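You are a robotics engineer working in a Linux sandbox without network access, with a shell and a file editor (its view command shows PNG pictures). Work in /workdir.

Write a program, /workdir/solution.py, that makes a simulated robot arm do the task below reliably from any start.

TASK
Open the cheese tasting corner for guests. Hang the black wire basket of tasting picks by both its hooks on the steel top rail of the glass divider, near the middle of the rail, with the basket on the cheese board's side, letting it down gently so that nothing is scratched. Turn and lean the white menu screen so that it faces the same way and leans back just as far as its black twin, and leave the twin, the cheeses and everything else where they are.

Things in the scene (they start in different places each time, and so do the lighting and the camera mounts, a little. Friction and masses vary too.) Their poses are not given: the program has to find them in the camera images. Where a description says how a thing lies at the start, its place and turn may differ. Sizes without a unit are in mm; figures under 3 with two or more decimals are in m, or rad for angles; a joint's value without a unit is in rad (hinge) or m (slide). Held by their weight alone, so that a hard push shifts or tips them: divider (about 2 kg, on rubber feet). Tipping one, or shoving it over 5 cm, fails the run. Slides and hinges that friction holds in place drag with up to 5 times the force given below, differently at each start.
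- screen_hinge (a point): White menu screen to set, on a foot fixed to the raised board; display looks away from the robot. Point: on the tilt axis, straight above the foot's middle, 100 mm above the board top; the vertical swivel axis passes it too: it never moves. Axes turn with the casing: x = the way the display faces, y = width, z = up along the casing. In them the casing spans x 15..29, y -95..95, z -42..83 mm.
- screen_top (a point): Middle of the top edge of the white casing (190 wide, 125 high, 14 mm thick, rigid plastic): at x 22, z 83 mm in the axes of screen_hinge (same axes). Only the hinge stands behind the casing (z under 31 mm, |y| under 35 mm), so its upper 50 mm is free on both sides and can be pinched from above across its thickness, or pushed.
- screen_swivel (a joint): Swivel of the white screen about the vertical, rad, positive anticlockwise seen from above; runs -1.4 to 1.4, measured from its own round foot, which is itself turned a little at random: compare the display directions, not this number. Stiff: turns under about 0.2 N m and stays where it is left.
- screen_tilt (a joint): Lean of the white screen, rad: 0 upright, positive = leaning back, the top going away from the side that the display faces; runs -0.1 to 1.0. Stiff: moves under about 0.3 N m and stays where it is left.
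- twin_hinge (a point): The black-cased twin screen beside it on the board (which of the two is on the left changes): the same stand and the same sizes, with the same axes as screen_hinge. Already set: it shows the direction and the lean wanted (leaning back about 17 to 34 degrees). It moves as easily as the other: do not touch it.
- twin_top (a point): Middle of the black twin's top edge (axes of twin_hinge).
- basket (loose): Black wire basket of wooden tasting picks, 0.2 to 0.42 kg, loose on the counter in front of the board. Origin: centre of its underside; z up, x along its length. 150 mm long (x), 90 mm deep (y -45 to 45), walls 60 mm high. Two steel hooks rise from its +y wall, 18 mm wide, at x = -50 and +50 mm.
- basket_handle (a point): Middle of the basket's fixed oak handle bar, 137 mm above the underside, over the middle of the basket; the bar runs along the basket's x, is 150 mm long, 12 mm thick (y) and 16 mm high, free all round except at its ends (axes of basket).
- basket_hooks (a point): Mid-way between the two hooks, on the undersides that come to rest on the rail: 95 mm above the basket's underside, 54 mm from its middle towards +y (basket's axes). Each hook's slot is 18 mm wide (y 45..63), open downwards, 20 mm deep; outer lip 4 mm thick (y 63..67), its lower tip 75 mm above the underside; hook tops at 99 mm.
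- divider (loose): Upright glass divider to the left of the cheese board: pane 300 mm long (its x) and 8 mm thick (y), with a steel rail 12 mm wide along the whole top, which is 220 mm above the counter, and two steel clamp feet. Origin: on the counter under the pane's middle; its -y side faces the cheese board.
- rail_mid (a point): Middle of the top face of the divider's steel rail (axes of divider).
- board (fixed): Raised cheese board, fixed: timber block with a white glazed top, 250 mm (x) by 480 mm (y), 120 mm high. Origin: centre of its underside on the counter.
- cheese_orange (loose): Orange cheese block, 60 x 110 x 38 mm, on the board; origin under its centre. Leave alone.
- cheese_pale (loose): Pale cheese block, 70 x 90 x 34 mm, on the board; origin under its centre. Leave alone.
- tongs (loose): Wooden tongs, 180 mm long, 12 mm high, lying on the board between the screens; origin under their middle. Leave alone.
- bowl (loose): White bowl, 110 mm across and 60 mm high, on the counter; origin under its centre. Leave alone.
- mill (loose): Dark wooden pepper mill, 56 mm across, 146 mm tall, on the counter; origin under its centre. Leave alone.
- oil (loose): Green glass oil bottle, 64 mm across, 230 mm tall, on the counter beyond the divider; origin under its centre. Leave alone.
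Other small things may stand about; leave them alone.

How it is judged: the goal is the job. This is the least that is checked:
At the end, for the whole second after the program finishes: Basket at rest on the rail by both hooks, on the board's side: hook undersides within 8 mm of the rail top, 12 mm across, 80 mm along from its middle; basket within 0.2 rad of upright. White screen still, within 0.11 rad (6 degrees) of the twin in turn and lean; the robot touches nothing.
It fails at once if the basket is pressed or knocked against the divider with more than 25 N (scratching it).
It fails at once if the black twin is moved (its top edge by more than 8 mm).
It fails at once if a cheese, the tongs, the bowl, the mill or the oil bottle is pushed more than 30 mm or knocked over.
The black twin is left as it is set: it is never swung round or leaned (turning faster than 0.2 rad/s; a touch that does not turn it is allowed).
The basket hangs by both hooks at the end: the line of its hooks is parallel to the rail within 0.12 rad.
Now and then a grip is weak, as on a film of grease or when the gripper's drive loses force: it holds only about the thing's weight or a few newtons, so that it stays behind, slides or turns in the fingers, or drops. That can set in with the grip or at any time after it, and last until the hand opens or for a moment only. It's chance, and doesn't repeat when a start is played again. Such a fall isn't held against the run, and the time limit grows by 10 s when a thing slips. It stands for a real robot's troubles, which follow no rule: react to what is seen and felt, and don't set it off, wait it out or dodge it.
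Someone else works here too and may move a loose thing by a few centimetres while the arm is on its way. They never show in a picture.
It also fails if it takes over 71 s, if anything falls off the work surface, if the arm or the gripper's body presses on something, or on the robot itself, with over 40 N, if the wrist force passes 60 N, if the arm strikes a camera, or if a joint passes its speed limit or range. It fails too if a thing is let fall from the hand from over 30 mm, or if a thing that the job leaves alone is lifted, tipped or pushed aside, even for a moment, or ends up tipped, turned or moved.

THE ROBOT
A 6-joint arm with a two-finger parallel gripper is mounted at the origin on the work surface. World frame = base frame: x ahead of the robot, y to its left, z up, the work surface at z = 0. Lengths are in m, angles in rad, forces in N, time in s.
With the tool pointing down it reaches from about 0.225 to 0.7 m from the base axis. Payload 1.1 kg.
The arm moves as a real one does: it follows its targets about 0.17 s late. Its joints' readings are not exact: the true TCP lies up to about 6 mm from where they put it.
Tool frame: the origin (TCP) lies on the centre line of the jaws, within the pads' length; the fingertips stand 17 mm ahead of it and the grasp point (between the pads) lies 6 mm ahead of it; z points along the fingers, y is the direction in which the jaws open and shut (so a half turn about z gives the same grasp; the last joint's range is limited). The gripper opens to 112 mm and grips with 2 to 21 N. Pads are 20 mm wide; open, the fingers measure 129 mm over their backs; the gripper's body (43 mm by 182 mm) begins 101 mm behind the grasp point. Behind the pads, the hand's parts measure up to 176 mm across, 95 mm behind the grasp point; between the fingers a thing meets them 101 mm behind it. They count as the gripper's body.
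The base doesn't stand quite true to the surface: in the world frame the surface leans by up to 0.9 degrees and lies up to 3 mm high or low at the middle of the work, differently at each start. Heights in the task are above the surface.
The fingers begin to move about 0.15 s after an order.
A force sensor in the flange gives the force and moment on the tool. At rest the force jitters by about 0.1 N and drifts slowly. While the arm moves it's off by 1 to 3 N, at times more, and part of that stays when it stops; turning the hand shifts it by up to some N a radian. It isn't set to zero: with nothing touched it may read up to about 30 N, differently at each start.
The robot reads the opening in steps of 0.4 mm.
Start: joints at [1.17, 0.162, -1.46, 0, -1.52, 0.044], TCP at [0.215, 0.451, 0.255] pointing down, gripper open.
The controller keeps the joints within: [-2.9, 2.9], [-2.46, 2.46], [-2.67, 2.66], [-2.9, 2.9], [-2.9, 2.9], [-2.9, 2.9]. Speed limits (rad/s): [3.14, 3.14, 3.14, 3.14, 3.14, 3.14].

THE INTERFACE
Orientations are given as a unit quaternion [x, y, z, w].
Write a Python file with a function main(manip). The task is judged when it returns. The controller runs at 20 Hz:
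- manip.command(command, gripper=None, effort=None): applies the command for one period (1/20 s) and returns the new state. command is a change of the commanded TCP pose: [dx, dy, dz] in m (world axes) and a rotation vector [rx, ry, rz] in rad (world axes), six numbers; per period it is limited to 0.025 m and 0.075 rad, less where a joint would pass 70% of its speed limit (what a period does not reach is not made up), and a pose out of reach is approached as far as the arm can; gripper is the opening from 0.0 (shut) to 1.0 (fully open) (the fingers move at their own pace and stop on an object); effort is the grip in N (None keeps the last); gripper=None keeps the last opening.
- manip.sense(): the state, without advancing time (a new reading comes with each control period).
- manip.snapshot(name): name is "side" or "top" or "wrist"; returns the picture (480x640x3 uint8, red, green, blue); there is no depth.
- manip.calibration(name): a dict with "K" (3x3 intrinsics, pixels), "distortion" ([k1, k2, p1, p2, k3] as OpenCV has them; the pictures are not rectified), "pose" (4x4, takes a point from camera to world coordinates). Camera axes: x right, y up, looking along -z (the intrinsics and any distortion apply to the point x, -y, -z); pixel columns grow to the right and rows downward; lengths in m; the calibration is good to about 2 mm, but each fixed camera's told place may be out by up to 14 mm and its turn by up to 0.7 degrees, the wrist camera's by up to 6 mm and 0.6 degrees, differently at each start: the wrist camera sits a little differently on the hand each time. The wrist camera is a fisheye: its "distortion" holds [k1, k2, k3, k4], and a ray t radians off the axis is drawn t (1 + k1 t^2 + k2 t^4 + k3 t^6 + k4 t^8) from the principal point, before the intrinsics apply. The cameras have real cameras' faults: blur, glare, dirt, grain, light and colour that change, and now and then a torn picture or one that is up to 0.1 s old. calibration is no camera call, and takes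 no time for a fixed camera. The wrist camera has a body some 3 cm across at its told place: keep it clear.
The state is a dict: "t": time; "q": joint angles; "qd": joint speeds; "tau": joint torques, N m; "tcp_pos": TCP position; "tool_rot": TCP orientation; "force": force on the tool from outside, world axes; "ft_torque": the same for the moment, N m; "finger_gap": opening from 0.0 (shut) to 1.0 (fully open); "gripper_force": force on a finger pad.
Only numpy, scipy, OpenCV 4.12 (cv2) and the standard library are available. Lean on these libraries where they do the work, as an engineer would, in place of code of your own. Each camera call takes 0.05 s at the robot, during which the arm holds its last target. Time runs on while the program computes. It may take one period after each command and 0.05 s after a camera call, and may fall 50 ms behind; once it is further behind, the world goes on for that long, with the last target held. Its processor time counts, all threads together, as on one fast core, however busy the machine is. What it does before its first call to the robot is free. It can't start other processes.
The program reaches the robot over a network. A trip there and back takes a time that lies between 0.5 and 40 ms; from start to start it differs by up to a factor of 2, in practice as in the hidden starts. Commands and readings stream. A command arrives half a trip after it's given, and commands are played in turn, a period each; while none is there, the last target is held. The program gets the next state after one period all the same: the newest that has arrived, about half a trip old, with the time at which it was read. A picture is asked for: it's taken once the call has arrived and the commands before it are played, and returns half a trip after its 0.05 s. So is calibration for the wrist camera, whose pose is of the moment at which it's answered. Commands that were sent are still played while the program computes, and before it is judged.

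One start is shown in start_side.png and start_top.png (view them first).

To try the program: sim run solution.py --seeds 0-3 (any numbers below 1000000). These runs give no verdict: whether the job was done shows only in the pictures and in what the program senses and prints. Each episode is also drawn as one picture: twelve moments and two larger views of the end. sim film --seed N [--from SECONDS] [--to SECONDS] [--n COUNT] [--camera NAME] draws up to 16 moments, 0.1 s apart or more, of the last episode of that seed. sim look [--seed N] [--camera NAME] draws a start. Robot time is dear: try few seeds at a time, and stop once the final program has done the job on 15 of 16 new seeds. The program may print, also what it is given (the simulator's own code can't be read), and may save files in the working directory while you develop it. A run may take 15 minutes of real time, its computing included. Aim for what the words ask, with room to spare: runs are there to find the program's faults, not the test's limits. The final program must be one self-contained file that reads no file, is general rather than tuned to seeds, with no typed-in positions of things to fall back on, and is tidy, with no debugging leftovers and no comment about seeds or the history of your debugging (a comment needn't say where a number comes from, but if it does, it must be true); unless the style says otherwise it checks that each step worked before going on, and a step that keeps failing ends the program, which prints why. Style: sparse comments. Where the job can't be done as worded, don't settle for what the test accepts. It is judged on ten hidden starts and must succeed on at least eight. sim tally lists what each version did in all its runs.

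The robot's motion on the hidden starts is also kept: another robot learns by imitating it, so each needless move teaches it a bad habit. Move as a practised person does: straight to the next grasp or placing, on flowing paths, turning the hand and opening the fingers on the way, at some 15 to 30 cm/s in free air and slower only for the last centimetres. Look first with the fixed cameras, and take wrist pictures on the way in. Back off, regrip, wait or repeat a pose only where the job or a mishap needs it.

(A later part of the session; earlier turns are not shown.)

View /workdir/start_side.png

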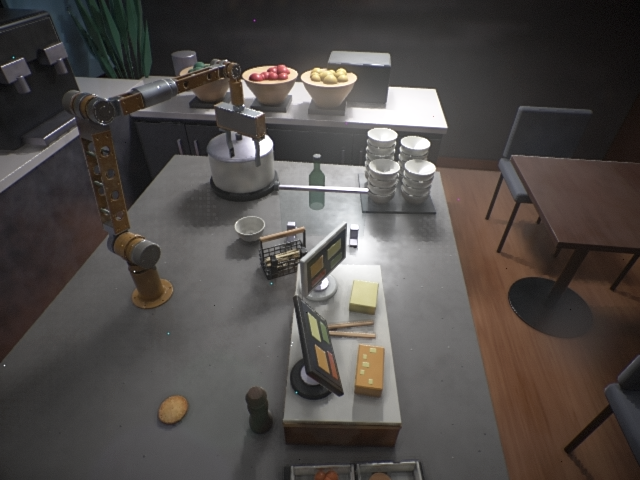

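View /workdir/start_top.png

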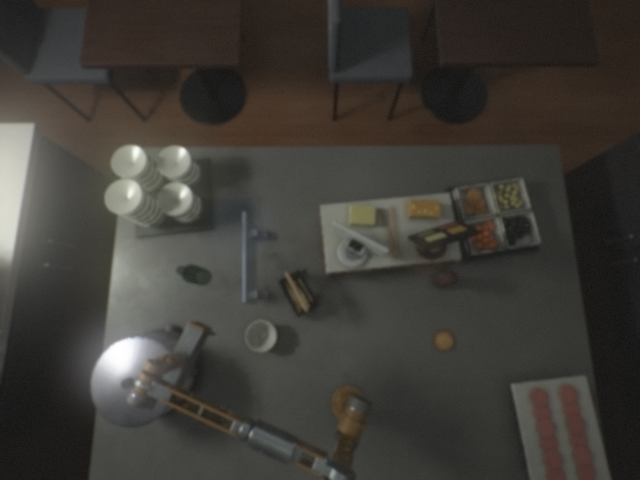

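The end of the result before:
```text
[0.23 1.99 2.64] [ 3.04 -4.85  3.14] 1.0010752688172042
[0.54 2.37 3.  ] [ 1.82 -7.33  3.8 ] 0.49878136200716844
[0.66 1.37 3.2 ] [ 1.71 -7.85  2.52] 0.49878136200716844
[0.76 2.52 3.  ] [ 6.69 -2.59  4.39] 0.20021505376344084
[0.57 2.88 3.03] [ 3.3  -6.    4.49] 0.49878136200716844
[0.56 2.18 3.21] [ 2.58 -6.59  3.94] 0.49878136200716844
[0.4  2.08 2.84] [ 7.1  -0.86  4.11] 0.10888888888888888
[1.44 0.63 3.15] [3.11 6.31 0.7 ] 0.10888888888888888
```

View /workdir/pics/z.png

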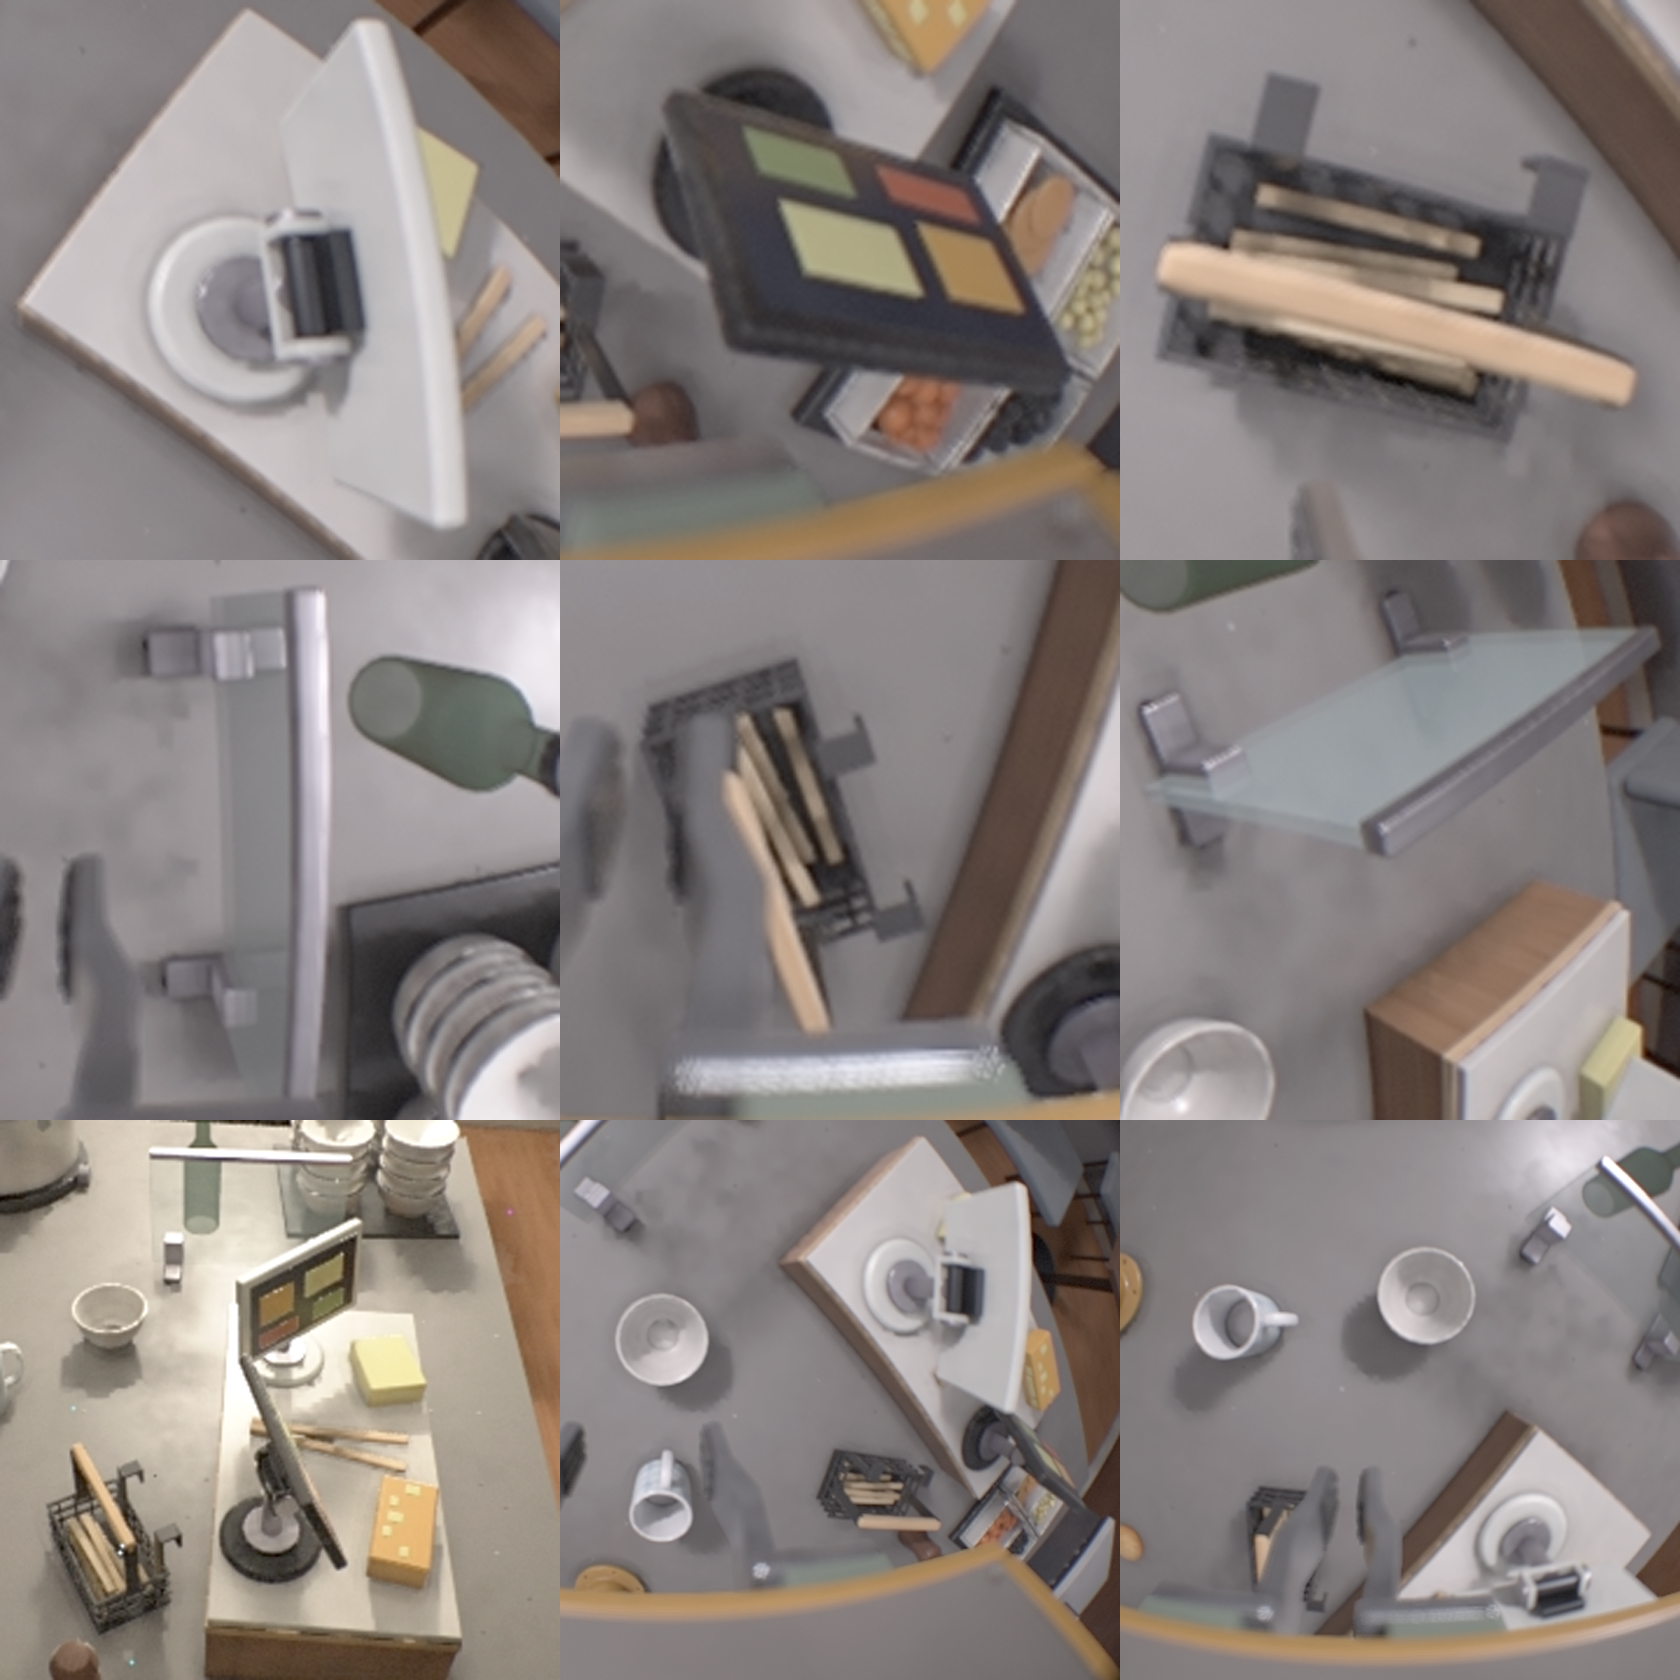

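```bash
cd /workdir; cat > vis.py <<'E'
"""Set the white menu screen like its twin, then hang the basket on the divider's rail."""
import itertools

import cv2
import numpy as np
from scipy.interpolate import BSpline
from scipy.spatial.transform import Rotation as Rot

cv2.setNumThreads(1)
X, Y, Z = np.eye(3)

BOARD_TOP, HINGE_HEIGHT, RAIL_TOP = 0.120, 0.220, 0.220
CASING_MID, CASING_TOP = 0.022, 0.083
HANDLE_HEIGHT = 0.137
HOOK_SEAT = np.array([0.0, 0.054, 0.095])
GRASP_AHEAD, FULL_GAP = 0.006, 0.112


def frame(pos=(0, 0, 0), rotvec=(0, 0, 0)):
    T = np.eye(4)
    T[:3, :3] = cv2.Rodrigues(np.array(rotvec, float))[0]
    T[:3, 3] = pos
    return T


def rotvec_of(T):
    return Rot.from_matrix(T[:3, :3]).as_rotvec()


def apply(T, points):
    return points @ T[:3, :3].T + T[:3, 3]


def unit(v):
    return v / (np.linalg.norm(v, axis=-1, keepdims=True) + 1e-12)


def dot(a, b):
    return np.einsum("...i,...i", a, b)


def wrap(angle):
    return (angle + np.pi) % (2 * np.pi) - np.pi


def heading(T):
    return np.arctan2(T[1, 0], T[0, 0])


# ---------------------------------------------------------------- edge models
# One row per edge sample: point, tangent, the two face normals, rounding radius,
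# the contrast expected across the outline, and the weight as an inner edge.
ANY, DARK, OAK, BRIGHT = range(4)
OUTWARD_CHANGE = np.array([[0, 0, 0], [0.58, 0.58, 0.58], [-1.6, 0, 1.6], [-0.58, -0.58, -0.58]], np.float32)


def samples(points, tangent, n1, n2, radius, contrast, inner):
    rows = np.zeros((len(points), 15))
    rows[:, :3], rows[:, 3:6], rows[:, 6:9], rows[:, 9:12] = points, tangent, n1, n2
    rows[:, 12:] = radius, contrast, inner
    return rows


def box(lo, hi, step, radius=0.0, contrast=ANY, inner=0.0):
    ends = np.array([np.array(lo) / 1e3 + radius, np.array(hi) / 1e3 - radius])
    rows = []
    for a, s, t in itertools.product(range(3), (0, 1), (0, 1)):
        b, c = (a + 1) % 3, (a + 2) % 3
        n = round((hi[a] - lo[a]) / step)
        p = np.zeros((n, 3))
        p[:, a] = np.linspace(*ends[:, a], 2 * n + 1)[1::2]
        p[:, b], p[:, c] = ends[s, b], ends[t, c]
        e = np.eye(3)
        rows.append(samples(p, e[a], e[b] * (2 * s - 1), e[c] * (2 * t - 1), radius, contrast, inner))
    return np.vstack(rows)


def disc(r, z0, z1, n, radius=0.0, contrast=ANY):
    a = np.arange(n) * 2 * np.pi / n
    out = np.c_[np.cos(a), np.sin(a), 0 * a]
    return np.vstack([samples(out * (r / 1e3 - radius) + Z * (z / 1e3 - s * radius), np.cross(Z, out),
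                              out, s * Z, radius, contrast, 0.0) for z, s in ((z0, -1), (z1, 1))])


def display_patch(y0, y1, z0, z1, contrast):
    rows = box((29, y0, z0), (29, y1, z1), 14, contrast=contrast)
    rows = rows[(rows[:, 6] > 0) | (rows[:, 9] > 0)]
    rows[:, 6:9], rows[:, 9:12] = X, rows[:, 6:9] + rows[:, 9:12] - X
    rows[:, 14] = -1
    return rows


CASING = (15, -95, -42), (29, 95, 83)
BOARD = (-125, -240, 0), (125, 240, 120)
HANDLE = (-75, -6, 129), (75, 6, 145)
BASKET_EDGES = np.vstack(
    [box(*HANDLE, 7, 0.002, OAK), box((-75, -45, 0), (75, 45, 60), 12, contrast=DARK)]
    + [box((x - 9, 43, 95), (x + 9, 67, 99), 6) for x in (-50, 50)])
EDGES = {
    "board": box(*BOARD, 20, 0.001, inner=0.7),
    "white": np.vstack([box(*CASING, 10, 0.003), display_patch(-87, 87, -34, 75, DARK)]),
    "twin": box(*CASING, 10, 0.003, DARK),
    "white_foot": disc(50, 0, 10, 24, 0.002),
    "twin_foot": disc(50, 0, 10, 24, 0.002, DARK),
    "basket": BASKET_EDGES,
    "held": BASKET_EDGES,
    "divider": np.vstack([box((-150, -6, 208), (150, 6, 220), 8, 0.002)]
                         + [box((x - 12, -50, 0), (x + 12, 50, 10), 14, 0.001) for x in (-110, 110)]),
}
SOLIDS = {"board": BOARD, "white": CASING, "twin": CASING, "basket": HANDLE, "held": HANDLE}
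PARTS = {"white": ("white", "white_foot"), "twin": ("twin", "twin_foot")}


def visible_edges(rows, T, eye):
    """World points, tangents, outward directions, contrasts and weights of the edges seen from eye."""
    ray = unit(apply(np.linalg.inv(T), eye) - rows[:, :3])
    f1, f2 = dot(ray, rows[:, 6:9]), dot(ray, rows[:, 9:12])
    painted = rows[:, 14] < 0
    outline = np.where(painted, f1 > 0.25, f1 * f2 < 0)
    weight = np.where(outline, 1.0, np.maximum(rows[:, 14], 0) * (f1 > 0))
    keep = (weight > 0) & (np.abs(dot(ray, rows[:, 3:6])) < 0.95)
    rows, ray, outline, painted = rows[keep], ray[keep], outline[keep], painted[keep]
    corner = rows[:, 9:12] + rows[:, 6:9] * ~painted[:, None]
    out = unit(np.cross(rows[:, 3:6], ray))
    out *= np.where(dot(out, corner) < 0, -1, 1)[:, None]
    points = rows[:, :3] + rows[:, 12:13] * np.where(outline[:, None], out, unit(corner))
    R = T[:3, :3].T
    return apply(T, points), rows[:, 3:6] @ R, out @ R, (rows[:, 13] * outline).astype(int), weight[keep]


def hidden(points, eye, T, lo, hi):
    inverse = np.linalg.inv(T)
    start = apply(inverse, eye) * 1e3
    ray = apply(inverse, points) * 1e3 - start + 1e-9
    a, b = (np.array(lo) - start) / ray, (np.array(hi) - start) / ray
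    enter, leave = np.minimum(a, b).max(1), np.maximum(a, b).min(1)
    return (enter < leave) & (leave > 0) & (enter < 1 - 12 / np.linalg.norm(ray, axis=1))


def hand_solids(gap):
    g = gap * 500
    solids = [((-26, -95, -200), (26, 95, -88))]
    for lo, hi in (((-13, g - 1, -30), (13, g + 12, 20)), ((-15, g + 2, -95), (15, g + 27, -30))):
        solids += [(lo, hi), ((lo[0], -hi[1], lo[2]), (hi[0], -lo[1], hi[2]))]
    return solids


# ---------------------------------------------------------------- pictures
class View:
    def __init__(self, name, image, calibration, hand=None, gap=0.0):
        self.name, self.hand, self.gap = name, hand, gap
        self.K, self.distortion = np.array(calibration["K"]), np.array(calibration["distortion"], float)
        if name != "wrist" and self.distortion.any():
            image = cv2.undistort(image, self.K, self.distortion)
        self.image = cv2.GaussianBlur(image.astype(np.float32), (0, 0), 0.8)
        self._cues = None

    def project(self, camera, points):
        M = np.linalg.inv(camera)[:3]
        flat = points.reshape(-1, 1, 3)
        if self.name == "wrist":
            pixels = cv2.fisheye.distortPoints(cv2.perspectiveTransform(flat, M), self.K, self.distortion[:4])
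        else:
            pixels = cv2.perspectiveTransform(flat, self.K @ M)
        return pixels.reshape(*points.shape[:-1], 2)

    def cues(self):
        """Per pixel: edge direction as a double angle (two channels), darkness and oak colour."""
        if self._cues is None:
            grey = cv2.cvtColor(self.image, cv2.COLOR_RGB2GRAY) + 12
            gx, gy = (cv2.Sobel(self.image, cv2.CV_32F, *d, scale=1 / 8) for d in ((1, 0), (0, 1)))
            xx, yy, xy = (cv2.transform(a * b, np.full((1, 3), 1 / 3)) for a, b in ((gx, gx), (gy, gy), (gx, gy)))
            norm = xx + yy + (0.025 * grey) ** 2
            around = cv2.blur(self.image, (61, 61))
            dark = np.clip(2 - 2.2 * grey / (cv2.cvtColor(around, cv2.COLOR_RGB2GRAY) + 12), -0.3, 1)
            warmth = (self.image[..., 0] - self.image[..., 2]) / grey
            warmth -= np.median(warmth[160:400:4, 160:480:4])
            oak = np.clip(5 * warmth, 0, 1) * (1 - np.clip(dark, 0, 1))
            self._cues = cv2.GaussianBlur(cv2.merge([(xx - yy) / norm, 2 * xy / norm, dark, oak]), (0, 0), 1.1)
        return self._cues

    def edge_strength(self, pixels, normals, contrast, reach):
        """Edge response along each normal, for offsets of -reach..reach pixels."""
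        along = normals[:, ::-1] * [1, -1]
        line = pixels[:, None] + np.arange(-reach - 1, reach + 2)[:, None] * normals[:, None]
        profile = sum(cv2.remap(self.image, (line + s * along[:, None]).astype(np.float32), None,
                                cv2.INTER_LINEAR, borderMode=cv2.BORDER_REPLICATE) for s in (-1.5, 0, 1.5)) / 3
        slope = (profile[:, 2:] - profile[:, :-2]) / (2 * profile.mean((1, 2), keepdims=True) + 24)
        signed = np.maximum(dot(slope, OUTWARD_CHANGE[contrast][:, None]), 0)
        return np.where(contrast[:, None] == ANY, np.sqrt(dot(slope, slope)), signed)


# ---------------------------------------------------------------- scene estimate
SPREADS = {
    "surface": [0.002, 0.008, 0.008],
    "side": [0.007] * 3 + [0.006] * 3,
    "top": [0.007] * 3 + [0.006] * 3,
    "wrist": [0.003] * 3 + [0.005] * 3,
    "arm": [0.0025] * 3 + [0.004] * 3,
    "shot": [0.0004] * 3 + [0.001] * 3,
    "board": [0.015, 0.015, 0.03],
    "white": [0.008, 0.008, 0.07, 0.1],
    "twin": [0.008, 0.008, 0.07, 0.1],
    "basket": [0.008, 0.008, 0.08],
    "divider": [0.012, 0.008, 0.04],
    "held": [0.005, 0.0005, 0.005, 0.02, 0.05, 0.015],
}
ENDS = np.cumsum([len(s) for s in SPREADS.values()])
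INDEX = {name: np.arange(end - len(s), end) for (name, s), end in zip(SPREADS.items(), ENDS)}
FLIP = frame(rotvec=np.pi * X)
WORK_MIDDLE = np.array([0.45, 0.0, 0.0])


class Scene:
    """Kalman filter over the poses of the things and the errors of cameras, arm and surface."""

    def __init__(self, mounts):
        self.mounts = mounts
        self.x = np.zeros(ENDS[-1])
        self.P = np.diag(np.concatenate(list(SPREADS.values())) ** 2)
        self.known = set()
        self.hold = np.eye(4)
        self.last_hand = None
        self.rng = np.random.default_rng(0)

    def __getitem__(self, name):
        return self.x[INDEX[name]]

    def reset(self, name, value, spread=None):
        i = INDEX[name]
        self.x[i] = value
        self.P[i], self.P[:, i] = 0, 0
        self.P[i, i] = np.square(SPREADS[name] if spread is None else spread)

    def loosen(self, name, spread):
        self.P[INDEX[name], INDEX[name]] += np.square(spread)

    def links(self, part, hand):
        def joints(name, axes=range(6)):
            return list(zip(INDEX[name], axes))

        if part in ("side", "top"):
            return [self.mounts[part]] + joints(part)
        if part in ("hand", "wrist", "held"):
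            links = [hand] + joints("arm") + joints("shot")
            if part == "hand":
                return links
            return links + [self.mounts[part] if part == "wrist" else self.hold] + joints(part) + (
                [frame(-HANDLE_HEIGHT * Z)] if part == "held" else [])
        name = part.split("_")[0]
        links = [frame(WORK_MIDDLE)] + joints("surface", (2, 3, 4)) + [frame(-WORK_MIDDLE)]
        if part.endswith("_foot"):
            return links + joints(name, (0, 1)) + [frame(BOARD_TOP * Z)]
        if name in PARTS:
            # Leaning back is a turn about -y, hence the half turns around that joint.
            *place, lean = joints(name, (0, 1, 5, 4))
            return links + place + [frame(HINGE_HEIGHT * Z), FLIP, lean, FLIP]
        return links + joints(name, (0, 1, 5))

    def chain(self, part, hand=None, x=None):
        """Pose of a part, and its world twist (v, w) per unit of each state."""
        x = self.x if x is None else x
        T, twists = np.eye(4), np.zeros((6, len(x)))
        for link in self.links(part, hand):
            if not isinstance(link, tuple):
                T = T @ link
                continue
            i, axis = link
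            a, o = T[:3, axis % 3], T[:3, 3]
            if axis < 3:
                twists[:3, i] = a
                o += a * x[i]
            else:
                twists[:, i] = o[1] * a[2] - o[2] * a[1], o[2] * a[0] - o[0] * a[2], o[0] * a[1] - o[1] * a[0], *a
                T[:3, :3] = T[:3, :3] @ cv2.Rodrigues(np.eye(3)[axis - 3] * x[i])[0]
        return T, twists

    def pose(self, part, hand=None, x=None):
        return self.chain(part, hand, x)[0]

    def hand_moved(self, hand, blur=np.zeros(6)):
        """The arm's error drifts as it moves; blur is the hand's travel within a picture's time doubt."""
        if self.last_hand is not None:
            step = np.linalg.inv(self.last_hand) @ hand
            travel = np.linalg.norm(step[:3, 3]) + 0.05 * np.linalg.norm(rotvec_of(step))
            keep, i = np.exp(-travel / 1.2), INDEX["arm"]
            A = np.eye(len(self.x))
            A[np.ix_(i, i)] = keep * np.kron(np.eye(2), step[:3, :3].T)
            self.x, self.P = A @ self.x, A @ self.P @ A.T
            self.loosen("arm", np.sqrt(1 - keep ** 2) * np.array(SPREADS["arm"]))
        self.last_hand = hand
        self.reset("shot", 0)
        self.P[np.ix_(INDEX["shot"], INDEX["shot"])] += np.outer(blur, blur)

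    def search(self, name, views, places, angles, patches=(), count=1):
        """Score every place and set of angles against the pictures; return the best distinct states."""
        shifts = np.c_[places - places.mean(0), np.zeros(len(places))].astype(np.float32)
        cameras = [self.pose(v.name, v.hand) for v in views]
        scores = np.zeros((len(angles), len(places)))
        x = self.x.copy()
        for k, angle in enumerate(angles):
            x[INDEX[name]] = np.r_[places.mean(0), angle]
            poses = {part: self.pose(part, x=x) for part in PARTS.get(name, (name,))}
            for view, camera in zip(views, cameras):
                edges = [visible_edges(EDGES[p][::2], T, camera[:3, 3]) for p, T in poses.items()]
                points, tangents, _, _, weight = map(np.concatenate, zip(*edges))
                t = unit(view.project(camera, points + 1e-3 * tangents) - view.project(camera, points))
                gains = np.c_[t[:, 1] ** 2 - t[:, 0] ** 2, -2 * t[:, 0] * t[:, 1], np.zeros((len(t), 2))]
                gains *= weight[:, None] / weight.sum()
                for part, spots, gain in patches:
                    points = np.vstack([points, apply(poses[part], spots)])
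                    gains = np.vstack([gains, np.tile(np.r_[0, 0, gain] / len(spots), (len(spots), 1))])
                grid = np.tile(shifts, len(points)) + points.astype(np.float32).ravel()
                pixels = view.project(camera, grid.reshape(len(shifts), -1, 3))
                cues = cv2.remap(view.cues(), pixels, None, cv2.INTER_NEAREST)
                scores[k] += cues.reshape(len(shifts), -1) @ gains.astype(np.float32).ravel() / len(views)
        best = []
        for _ in range(count):
            k, j = np.unravel_index(scores.argmax(), scores.shape)
            best.append((scores[k, j], np.r_[places[j], angles[k]]))
            alike = np.abs(wrap(angles - angles[k])).max(1) < 0.25
            scores[np.ix_(alike, np.linalg.norm(places - places[j], axis=1) < 0.02)] = -1
        return best

    def predict(self, name, view):
        """Where the thing's edges should be in a picture, and how they shift with the state."""
        camera, camera_twists = self.chain(view.name, view.hand)
        eye = camera[:3, 3]
        solids = [(self.pose(n, view.hand), *SOLIDS[n]) for n in self.known | {name} if n in SOLIDS]
        if view.name == "wrist":
            hand = self.pose("hand", view.hand)
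            solids += [(hand, *s) for s in hand_solids(view.gap)]
        found = []
        for part in PARTS.get(name, (name,)):
            T, twists = self.chain(part, view.hand)
            points, tangents, out, contrast, weight = visible_edges(EDGES[part], T, eye)
            pixels, ahead, beside = view.project(camera, np.array([points, points + 1e-4 * tangents, points + 1e-4 * out]))
            normals = unit(ahead - pixels)[:, ::-1] * [1, -1]
            scale = dot(beside - pixels, normals) / 1e-4
            normals *= np.sign(scale)[:, None]
            pull = out * np.abs(scale)[:, None]
            J = np.c_[pull, np.cross(points, pull)] @ (twists - camera_twists)
            ok = (unit(points - eye) @ camera[:3, 2] > 0.35) & (np.abs(pixels - [320, 240]) < [312, 232]).all(1)
            for solid in solids:
                ok &= ~hidden(points, eye, *solid)
            noise = np.hypot(1.3, 0.0012 * scale)
            found.append([a[ok] for a in (pixels, normals, contrast, J, weight, noise)])
        return [np.concatenate(a) for a in zip(*found)]

    def best_shift(self, J, root, response, weight):
        """Random search over the filter's doubt for the state change that lays the model on the edges."""
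        U, s, Vt = np.linalg.svd(J @ root, full_matrices=False)
        s = s[:8]
        basis = (U[:, :8] * s).T.astype(np.float32)
        size = s / np.sqrt(len(J))
        rows = np.arange(len(J)) * response.shape[1]
        z = np.zeros((1, 8))
        for pixels, n in ((40, 600), (4, 250), (2, 200), (1, 150), (0.5, 100)):
            spread = np.minimum(pixels / (size + 1e-6), 1.2 if pixels > 4 else 0.6)
            z = np.vstack([z, z[self.rng.integers(len(z), size=n)] + spread * self.rng.standard_normal((n, 8))])
            field = cv2.GaussianBlur(response, (0, 1), min(pixels, 3) / 2 + 0.3)
            column = np.clip(z.astype(np.float32) @ basis + response.shape[1] / 2, 0, response.shape[1] - 1)
            score = field.ravel()[column.astype(int) + rows] @ weight - 0.25 * dot(z, z)
            z = z[np.argsort(-score)[:max(1, int(3 * min(pixels, 4)))]]
        return root @ Vt[:8].T @ z[0]

    def fit(self, name, views, least=0.35):
        """Fit a thing's edges in the pictures. Returns the share found; below least nothing changes."""
        start, share = self.x.copy(), 0.0
        values, vectors = np.linalg.eigh(self.P)
        root = vectors * np.sqrt(np.maximum(values, 0))
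        for coarse in (True, False):
            seen = [(view, self.predict(name, view)) for view in views]
            seen = [(view, p) for view, p in seen if len(p[0])]
            if sum(len(p[0]) for _, p in seen) < 14:
                self.x = start
                return 0.0
            J, weight, noise = (np.concatenate([p[i] for _, p in seen]) for i in (3, 4, 5))
            reach = int(np.clip(3 * np.linalg.norm(J @ root, axis=1).max() + 3, 5, 45)) if coarse else 5
            strength = np.vstack([view.edge_strength(*p[:3], reach) for view, p in seen]).astype(np.float32)
            if coarse:
                peak = strength / (cv2.dilate(strength, np.ones((1, 5))) + 1e-4)
                self.x = start + self.best_shift(J, root, peak ** 2 * strength / (strength + 0.05), weight)
        left, middle, right = strength[:, :-2], strength[:, 1:-1], strength[:, 2:]
        quality = middle / (middle + 0.05) * ((middle > left) & (middle >= right) & (middle > 0.012))
        offsets = np.arange(1 - reach, reach) + np.clip(0.5 * (right - left) / (2 * middle - left - right + 1e-9), -1, 1)
        offsets += (J @ (self.x - start))[:, None]
        A, shift, rows = J @ root, J @ (self.x - start), np.arange(len(J))
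        for width in (1.5, 1.2, 1.0, 1.0, 0.8, 0.8):
            match = quality / (1 + ((offsets - shift[:, None]) / (width * noise[:, None])) ** 2) ** 2
            pick = match.argmax(1)
            w = weight * match[rows, pick] / noise ** 2
            information = np.eye(len(start)) + A.T @ (A * w[:, None])
            z = np.linalg.solve(information, A.T @ (w * offsets[rows, pick]))
            shift = A @ z
        share = weight @ np.minimum(2 * match[rows, pick], 1) / weight.sum()
        if share < least:
            self.x = start
        else:
            self.x, self.P = start + root @ z, root @ np.linalg.solve(information, root.T)
        return share


def grid(xs, ys, step):
    return np.stack(np.meshgrid(np.arange(*xs, step), np.arange(*ys, step)), -1).reshape(-1, 2)


def spots(xs, ys, zs):
    return np.array(list(itertools.product(xs, ys, zs))) / 1e3


def locate(scene, name, views, places, angles, patches=(), count=3):
    """Search for a thing, fit the best few candidates and keep the one that matches best."""
    before, results = (scene.x, scene.P), []
    for score, state in scene.search(name, views, places, np.array(angles).reshape(len(angles), -1), patches, count):
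        scene.x, scene.P = before[0].copy(), before[1].copy()
        scene.reset(name, state)
        results.append((score + scene.fit(name, views, least=0), scene.x, scene.P))
        DBG.append((name, round(score, 2), round(results[-1][0] - score, 2), scene[name].round(3)))
    score, scene.x, scene.P = max(results, key=lambda r: r[0])
    scene.known.add(name)
    return score


DBG = []


def on_board(scene, places):
    return apply(scene.pose("board"), np.c_[places, np.zeros(len(places))])[:, :2]


def find_board(scene, views):
    top = [("board", spots((-110, 110), range(-200, 201, 50), (120,)), (-1.0, 0))]
    return locate(scene, "board", views, grid((0.45, 0.85), (-0.3, 0.25), 0.012), np.arange(-0.36, 0.37, 0.04), top)


def find_screens(scene, views):
    yaw = scene["board"][2]
    foot = [("twin_foot", spots((-38,), (-15, 0, 15), (10,)), (0.3, 0)),
            ("twin", spots((22,), (-80, -40, 0, 40, 80), (-20, 20, 60)), (0.5, 0))]
    places = grid((-0.09, 0.05), (-0.2, 0.2), 0.007)
    angles = list(itertools.product(yaw + np.arange(-0.8, 0.81, 0.1), (0.3, 0.45, 0.6)))
    twin = locate(scene, "twin", views, on_board(scene, places), angles, foot)
    places = on_board(scene, places)
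    places = places[np.linalg.norm(places - scene["twin"][:2], axis=1) > 0.19]
    angles = list(itertools.product(yaw + np.arange(-1.5, 1.51, 0.1), np.arange(-0.05, 0.9, 0.15)))
    return min(twin, locate(scene, "white", views, places, angles))


def find_basket(scene, views, places):
    patches = [("basket", spots(range(-60, 61, 20), (0,), (143,)), (0, 0.6)),
               ("basket", spots(range(-60, 61, 30), (-38, 38), (30,)), (0.5, 0))]
    return locate(scene, "basket", views, places, np.arange(-np.pi, np.pi, np.pi / 24), patches, 4)


def find_divider(scene, views):
    places = on_board(scene, grid((-0.3, 0.1), (0.3, 0.62), 0.006))
    return locate(scene, "divider", views, places, scene["board"][2] + np.arange(-0.45, 0.46, 0.03))
E
cat > off.py <<'E'
import pickle,glob,cv2,numpy as np,time,sys,os
import importlib
V=importlib.import_module(os.environ.get('M','vis'))
globals().update({k:v for k,v in vars(V).items() if not k.startswith('__')})
np.set_printoptions(precision=3,suppress=True,linewidth=170)
def handT(s):
    T=np.eye(4);T[:3,:3]=Rot.from_quat(s['tool_rot']).as_matrix();T[:3,3]=s['tcp_pos'];return T
def draw(sc,v,names,crop=None,z=2):
    im=v.image[...,::-1]; im=(255*np.clip(im/np.percentile(im,99.5),0,1)**.8).astype(np.uint8); im=cv2.resize(im,None,fx=z,fy=z,interpolation=cv2.INTER_CUBIC)
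    for n in names:
        for p in sc.predict(n,v)[0]: cv2.circle(im,tuple(((p+.5)*z*4-2).astype(int)),4,(0,0,255) if n!='white' else (255,0,0),-1,cv2.LINE_AA,2)
    if crop: im=im[crop[1]*z:crop[3]*z,crop[0]*z:crop[2]*z]
    return im
def first(ims,cs,s):
    mounts={n:cs[n]['pose']@FLIP for n in cs}; mounts['wrist']=np.linalg.inv(handT(s))@mounts['wrist']
    sc=Scene(mounts); t=[time.process_time()]
    vs=[View(n,ims[n],cs[n]) for n in ('side','top')]; DBG.clear()
    find_board(sc,vs); t.append(time.process_time())
    find_screens(sc,vs); t.append(time.process_time())
    find_basket(sc,vs,grid((.22,.52),(-.3,.3),.008)); t.append(time.process_time())
    find_divider(sc,vs); t.append(time.process_time())
    for d in DBG: print('  ',*d)
    print(np.diff(t))
    return sc,vs
if __name__=='__main__':
    out=[]
    for i,f in enumerate(sorted(glob.glob('d/g_*'))):
        d=pickle.load(open(f,'rb')); print(i); N=('side','top','wrist')
        sc,vs=first({n:d[n][0] for n in N},{n:d[n+'_c'] for n in N},d['s'])
        B=np.linalg.inv(sc.pose('board'))
        print('  rel',[(B@sc.pose(n))[:2,3] for n in ('white','twin','basket','divider')])
        out.append(np.hstack([draw(sc,vs[0],sc.known,(220,160,450,440)),draw(sc,vs[1],sc.known,(200,100,470,380))]))
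    for k in range(2): cv2.imwrite(f'pics/o{k}.png',np.vstack([np.hstack(out[4*k:4*k+2]),np.hstack(out[4*k+2:4*k+4])]))
E
export OPENBLAS_NUM_THREADS=1; python3 off.py
```

View /workdir/pics/o0.png

```text
0
   board 0.8 0.77 [ 0.694 -0.099 -0.1  ]
   board 0.66 0.89 [ 0.695 -0.098 -0.103]
   board 0.59 0.61 [ 0.688 -0.161 -0.098]
   twin 0.86 0.61 [ 0.629 -0.219 -0.216  0.529]
   twin 0.76 0.65 [ 0.627 -0.232 -0.233  0.518]
   twin 0.72 0.41 [ 0.632 -0.225 -0.229  0.511]
   white 0.38 0.54 [ 0.653  0.07  -1.086  0.079]
   white 0.37 0.5 [ 0.652  0.06  -1.069  0.1  ]
   white 0.33 0.56 [ 0.659  0.064 -1.086  0.105]
   basket 1.01 0.55 [ 0.429  0.044 -3.095]
   basket 0.96 0.42 [0.427 0.055 0.022]
   basket 0.89 0.53 [ 0.426  0.046 -3.075]
   basket 0.85 0.5 [ 0.423  0.054 -3.107]
   divider 0.36 0.67 [ 0.552  0.381 -0.1  ]
   divider 0.32 0.68 [ 0.557  0.38  -0.101]
   divider 0.3 0.68 [ 0.549  0.381 -0.102]
[0.252 0.73  0.542 0.356]
  rel [array([-0.059,  0.166]), array([-0.053, -0.122]), array([-0.278,  0.122]), array([-0.189,  0.47 ])]
1
   board 0.72 0.77 [ 0.702 -0.01   0.086]
   board 0.7 0.7 [ 0.711 -0.019  0.083]
   board 0.61 0.69 [0.701 0.004 0.087]
   twin 0.97 0.65 [ 0.65  -0.162  0.211  0.26 ]
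   twin 0.8 0.62 [ 0.651 -0.171  0.211  0.258]
   twin 0.78 0.64 [ 0.646 -0.154  0.226  0.232]
   white 0.39 0.5 [ 0.652  0.103 -0.587  0.26 ]
   white 0.36 0.66 [ 0.637  0.117 -0.561 -0.003]
   white 0.32 0.67 [ 0.639  0.124 -0.577 -0.001]
   basket 1.2 0.69 [ 0.441  0.053 -1.471]
   basket 1.13 0.52 [0.441 0.053 1.681]
   basket 1.05 0.69 [ 0.441  0.047 -1.467]
   basket 1.03 0.69 [ 0.439  0.058 -1.471]
   divider 0.42 0.74 [0.58  0.404 0.026]
   divider 0.42 0.75 [0.589 0.405 0.025]
   divider 0.34 0.71 [0.57  0.403 0.025]
[0.211 0.813 0.577 0.313]
  rel [array([-0.057,  0.135]), array([-0.067, -0.145]), array([-0.258,  0.088]), array([-0.082,  0.426])]
2
   board 0.95 0.87 [ 0.725 -0.043 -0.08 ]
   board 0.7 0.88 [ 0.725 -0.047 -0.079]
   board 0.67 0.85 [ 0.726 -0.038 -0.081]
   twin 0.94 0.78 [ 0.659 -0.177  0.034  0.565]
   twin 0.79 0.8 [ 0.658 -0.185  0.035  0.563]
   twin 0.76 0.8 [ 0.658 -0.177  0.037  0.561]
   white 0.46 0.65 [ 0.677  0.109 -0.856  0.029]
   white 0.39 0.66 [ 0.676  0.102 -0.853  0.04 ]
   white 0.38 0.66 [ 0.683  0.106 -0.862  0.037]
   basket 1.21 0.65 [ 0.494  0.061 -2.917]
   basket 1.1 0.53 [0.494 0.062 0.23 ]
   basket 0.95 0.51 [0.496 0.062 0.192]
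   basket 0.93 0.64 [ 0.499  0.064 -2.916]
   divider 0.43 0.74 [0.554 0.411 0.038]
   divider 0.39 0.74 [0.551 0.41  0.039]
   divider 0.38 0.74 [0.557 0.411 0.038]
[0.217 0.649 0.315 0.196]
  rel [array([-0.062,  0.145]), array([-0.057, -0.139]), array([-0.239,  0.084]), array([-0.207,  0.438])]
3
   board 0.78 0.89 [ 0.697 -0.041  0.018]
   board 0.57 0.91 [ 0.696 -0.045  0.015]
   board 0.57 0.81 [ 0.694 -0.039  0.018]
   twin 0.99 0.61 [ 0.632 -0.186  0.377  0.365]
   twin 0.87 0.57 [ 0.632 -0.194  0.375  0.365]
   twin 0.75 0.61 [ 0.632 -0.186  0.382  0.373]
   white 0.49 0.66 [ 0.639  0.094 -0.782  0.111]
   white 0.36 0.64 [ 0.639  0.087 -0.777  0.12 ]
   white 0.34 0.65 [ 0.646  0.095 -0.793  0.108]
   basket 1.42 0.77 [ 0.454 -0.159 -1.014]
   basket 1.37 0.63 [ 0.454 -0.159  2.128]
   basket 1.17 0.76 [ 0.457 -0.164 -1.011]
   basket 1.13 0.6 [ 0.458 -0.164  2.129]
   divider 0.56 0.81 [0.58  0.425 0.033]
   divider 0.47 0.81 [0.576 0.425 0.034]
   divider 0.47 0.81 [0.583 0.426 0.033]
[0.123 0.508 0.469 0.288]
  rel [array([-0.055,  0.137]), array([-0.067, -0.143]), array([-0.245, -0.113]), array([-0.108,  0.469])]
4
   board 0.79 0.89 [ 0.683 -0.057 -0.083]
   board 0.65 0.89 [ 0.683 -0.061 -0.082]
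   board 0.62 0.89 [ 0.683 -0.054 -0.083]
   twin 0.86 0.68 [ 0.617 -0.194 -0.022  0.552]
   twin 0.74 0.72 [ 0.619 -0.203 -0.021  0.554]
   twin 0.7 0.71 [ 0.618 -0.185 -0.017  0.557]
   white 0.47 0.66 [ 0.646  0.089 -0.79   0.142]
   white 0.37 0.66 [ 0.646  0.084 -0.789  0.131]
   white 0.32 0.46 [ 0.664  0.068 -0.804  0.507]
   basket 1.23 0.63 [ 0.437 -0.018 -2.801]
   basket 1.12 0.51 [ 0.436 -0.017  0.322]
   basket 0.97 0.62 [ 0.437 -0.018 -2.82 ]
   basket 0.93 0.64 [ 0.443 -0.016 -2.805]
   divider 0.47 0.71 [0.496 0.395 0.094]
   divider 0.42 0.73 [0.491 0.394 0.094]
   divider 0.4 0.7 [0.497 0.396 0.095]
[0.207 0.66  0.333 0.202]
  rel [array([-0.05 ,  0.143]), array([-0.055, -0.141]), array([-0.25,  0.02]), array([-0.226,  0.436])]
5
   board 0.74 0.61 [ 0.684 -0.14  -0.043]
   board 0.57 0.6 [ 0.684 -0.136 -0.043]
   board 0.56 0.63 [ 0.684 -0.145 -0.043]
   twin 0.98 0.47 [0.62  0.002 0.237 0.337]
   twin 0.81 0.51 [0.616 0.012 0.209 0.299]
   twin 0.7 0.51 [0.626 0.006 0.183 0.387]
   white 0.4 0.69 [ 0.614 -0.279 -0.684  0.088]
   white 0.38 0.42 [ 0.617 -0.327 -0.699  0.322]
   white 0.35 0.43 [ 0.63  -0.303 -0.699  0.439]
   basket 1.13 0.63 [ 0.389 -0.18   2.536]
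   basket 1.07 0.47 [ 0.388 -0.182 -0.606]
   basket 1.02 0.64 [ 0.393 -0.184  2.534]
   basket 0.95 0.46 [ 0.394 -0.184 -0.601]
   divider 0.36 0.56 [ 0.468  0.296 -0.007]
   divider 0.34 0.58 [ 0.469  0.296 -0.009]
   divider 0.31 0.61 [ 0.487  0.296 -0.006]
[0.138 0.707 0.503 0.307]
  rel [array([-0.064, -0.139]), array([-0.07 ,  0.141]), array([-0.293, -0.05 ]), array([-0.238,  0.429])]
6
   board 0.81 0.87 [ 0.7   -0.093 -0.051]
   board 0.62 0.78 [ 0.699 -0.102 -0.049]
   board 0.62 0.86 [ 0.7   -0.087 -0.051]
   twin 0.83 0.7 [ 0.632 -0.229  0.053  0.573]
   twin 0.7 0.71 [ 0.634 -0.237  0.052  0.574]
   twin 0.68 0.71 [ 0.63  -0.229  0.05   0.568]
   white 0.43 0.71 [ 0.653  0.053 -0.79   0.061]
   white 0.38 0.72 [ 0.655  0.048 -0.79   0.075]
   white 0.34 0.71 [ 0.662  0.053 -0.799  0.068]
   basket 1.3 0.74 [ 0.45  -0.104 -0.831]
   basket 1.24 0.62 [ 0.45  -0.103  2.302]
   basket 1.09 0.73 [ 0.446 -0.1   -0.833]
   basket 1.07 0.74 [ 0.454 -0.108 -0.832]
   divider 0.4 0.64 [ 0.544  0.326 -0.107]
   divider 0.34 0.65 [ 0.548  0.325 -0.106]
   divider 0.34 0.63 [ 0.54   0.324 -0.108]
[0.21  0.801 0.522 0.417]
  rel [array([-0.054,  0.143]), array([-0.061, -0.14 ]), array([-0.249, -0.023]), array([-0.176,  0.412])]
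7
   board 0.9 0.81 [ 0.697 -0.044 -0.024]
   board 0.77 0.8 [ 0.697 -0.04  -0.023]
   board 0.69 0.57 [ 0.698  0.016 -0.025]
   twin 1.0 0.63 [0.645 0.094 0.297 0.293]
   twin 0.83 0.62 [0.648 0.082 0.294 0.293]
   twin 0.66 0.55 [0.646 0.091 0.264 0.3  ]
   white 0.52 0.76 [ 0.644 -0.181 -0.606  0.095]
   white 0.41 0.46 [ 0.649 -0.201 -0.586  0.273]
   white 0.36 0.75 [ 0.64  -0.187 -0.603  0.098]
   basket 1.34 0.67 [ 0.452 -0.165  2.553]
   basket 1.28 0.5 [ 0.451 -0.165 -0.585]
   basket 1.16 0.66 [ 0.455 -0.169  2.551]
   basket 1.15 0.49 [ 0.455 -0.169 -0.591]
   divider 0.39 0.63 [ 0.533  0.426 -0.017]
   divider 0.38 0.65 [ 0.556  0.425 -0.015]
   divider 0.34 0.61 [ 0.529  0.426 -0.017]
[0.242 0.812 0.659 0.379]
  rel [array([-0.05 , -0.138]), array([-0.055,  0.138]), array([-0.243, -0.126]), array([-0.152,  0.466])]
```

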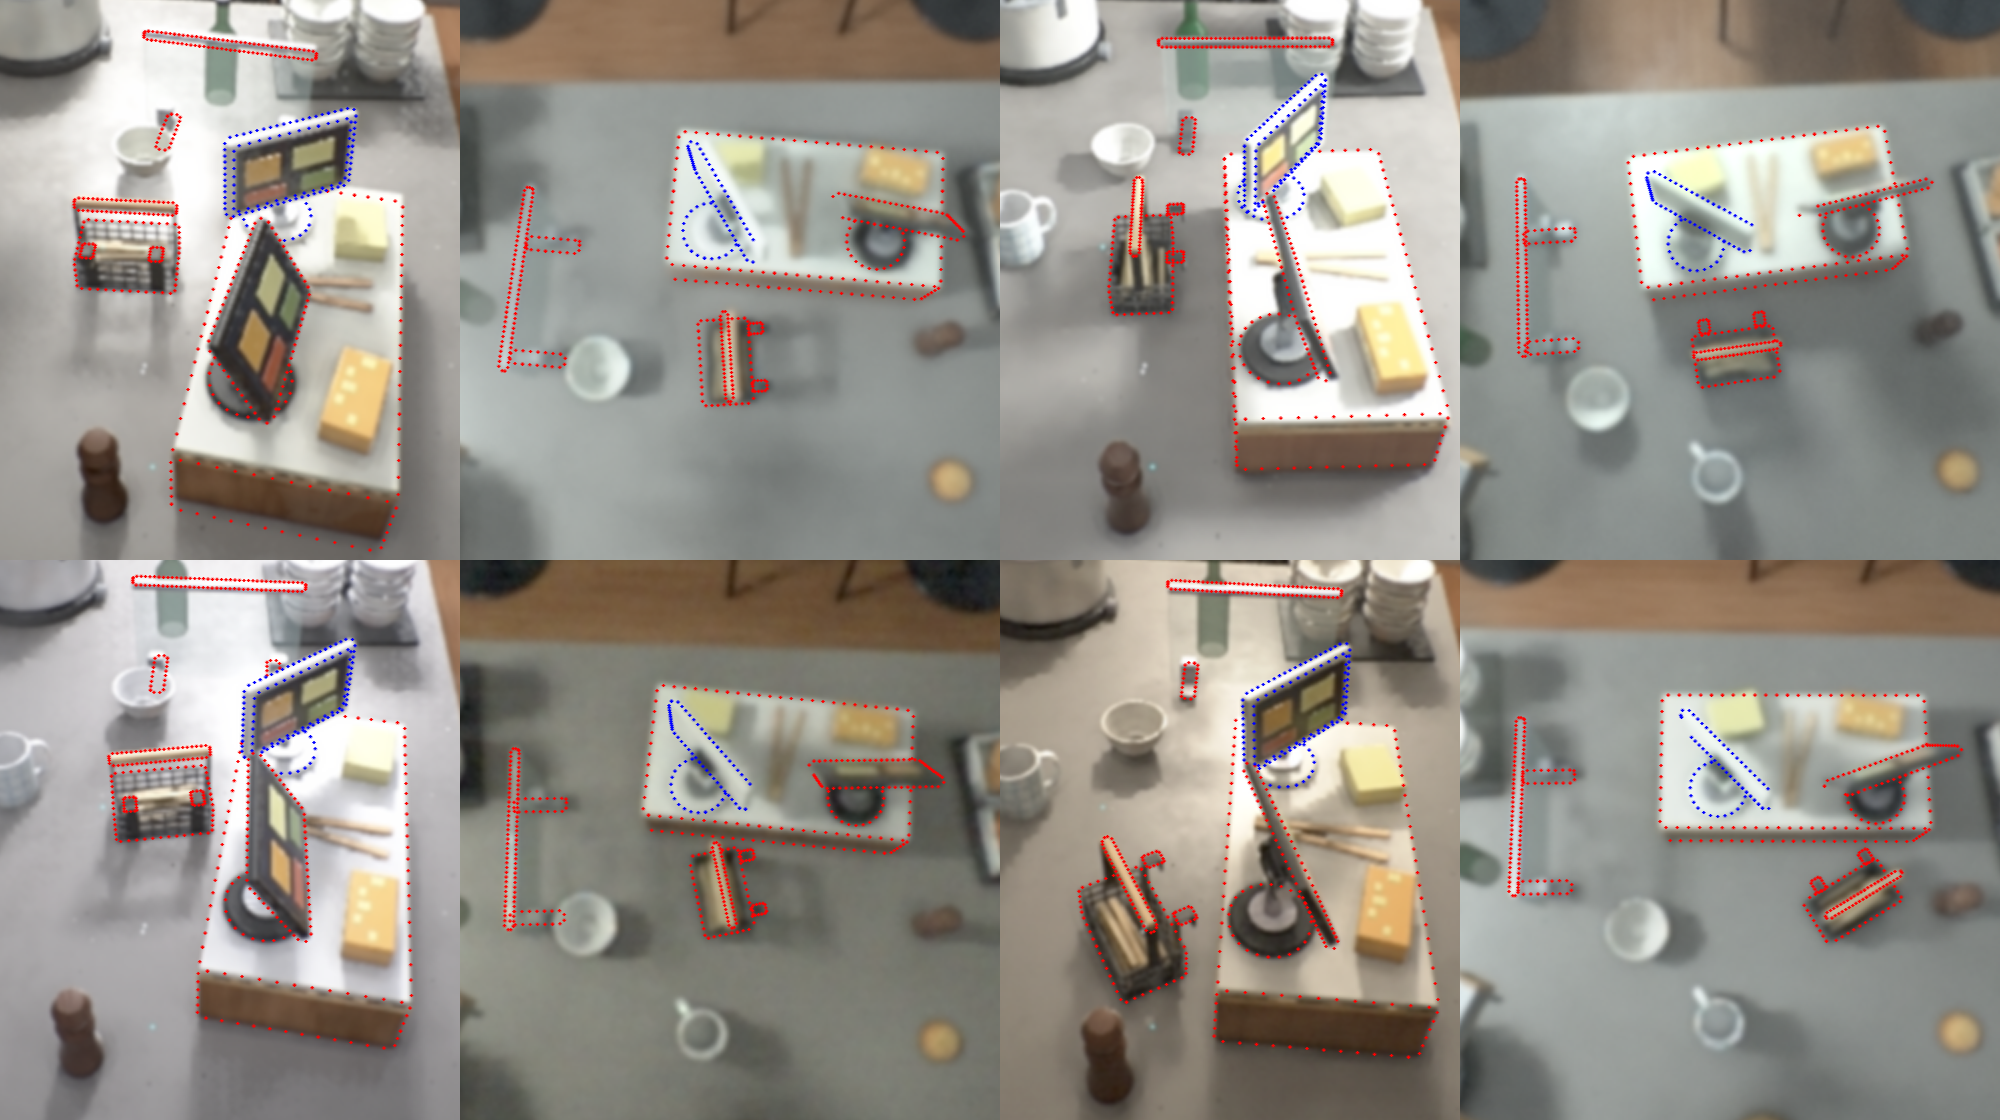

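```bash
cd /workdir; cat > kin.py <<'E'
from off import *
log,pics=pickle.load(open(sorted(glob.glob('d/s_*'))[-1],'rb'))
q=np.array([l[0]['q'] for l in log]); p=np.array([l[0]['tcp_pos'] for l in log]); R=Rot.from_quat([l[0]['tool_rot'] for l in log]).as_matrix()
r=p[:,0]*np.cos(q[:,0])+p[:,1]*np.sin(q[:,0]); s=-p[:,0]*np.sin(q[:,0])+p[:,1]*np.cos(q[:,0])
print(s.mean(),s.std(), (q[:,1]-q[:,2]-q[:,4]).mean(),(q[:,1]-q[:,2]-q[:,4]).std())
a1=q[:,1];a2=q[:,1]-q[:,2];a3=a2-q[:,4]
A=np.c_[np.ones(len(q)),np.exp(1j*a1),np.exp(1j*a2),np.exp(1j*a3)]
c=np.linalg.lstsq(A,p[:,2]+1j*r,rcond=None)[0]; print(c.round(4),np.abs(A@c-p[:,2]-1j*r).max())
E
python3 kin.py
```

```text
-0.020892825580740345 0.0010440297337820667 3.1379247786607505 0.004223849063595002
[0.194-0.018j 0.384-0.j    0.438+0.j    0.295-0.018j] 0.00028635070259296666
```

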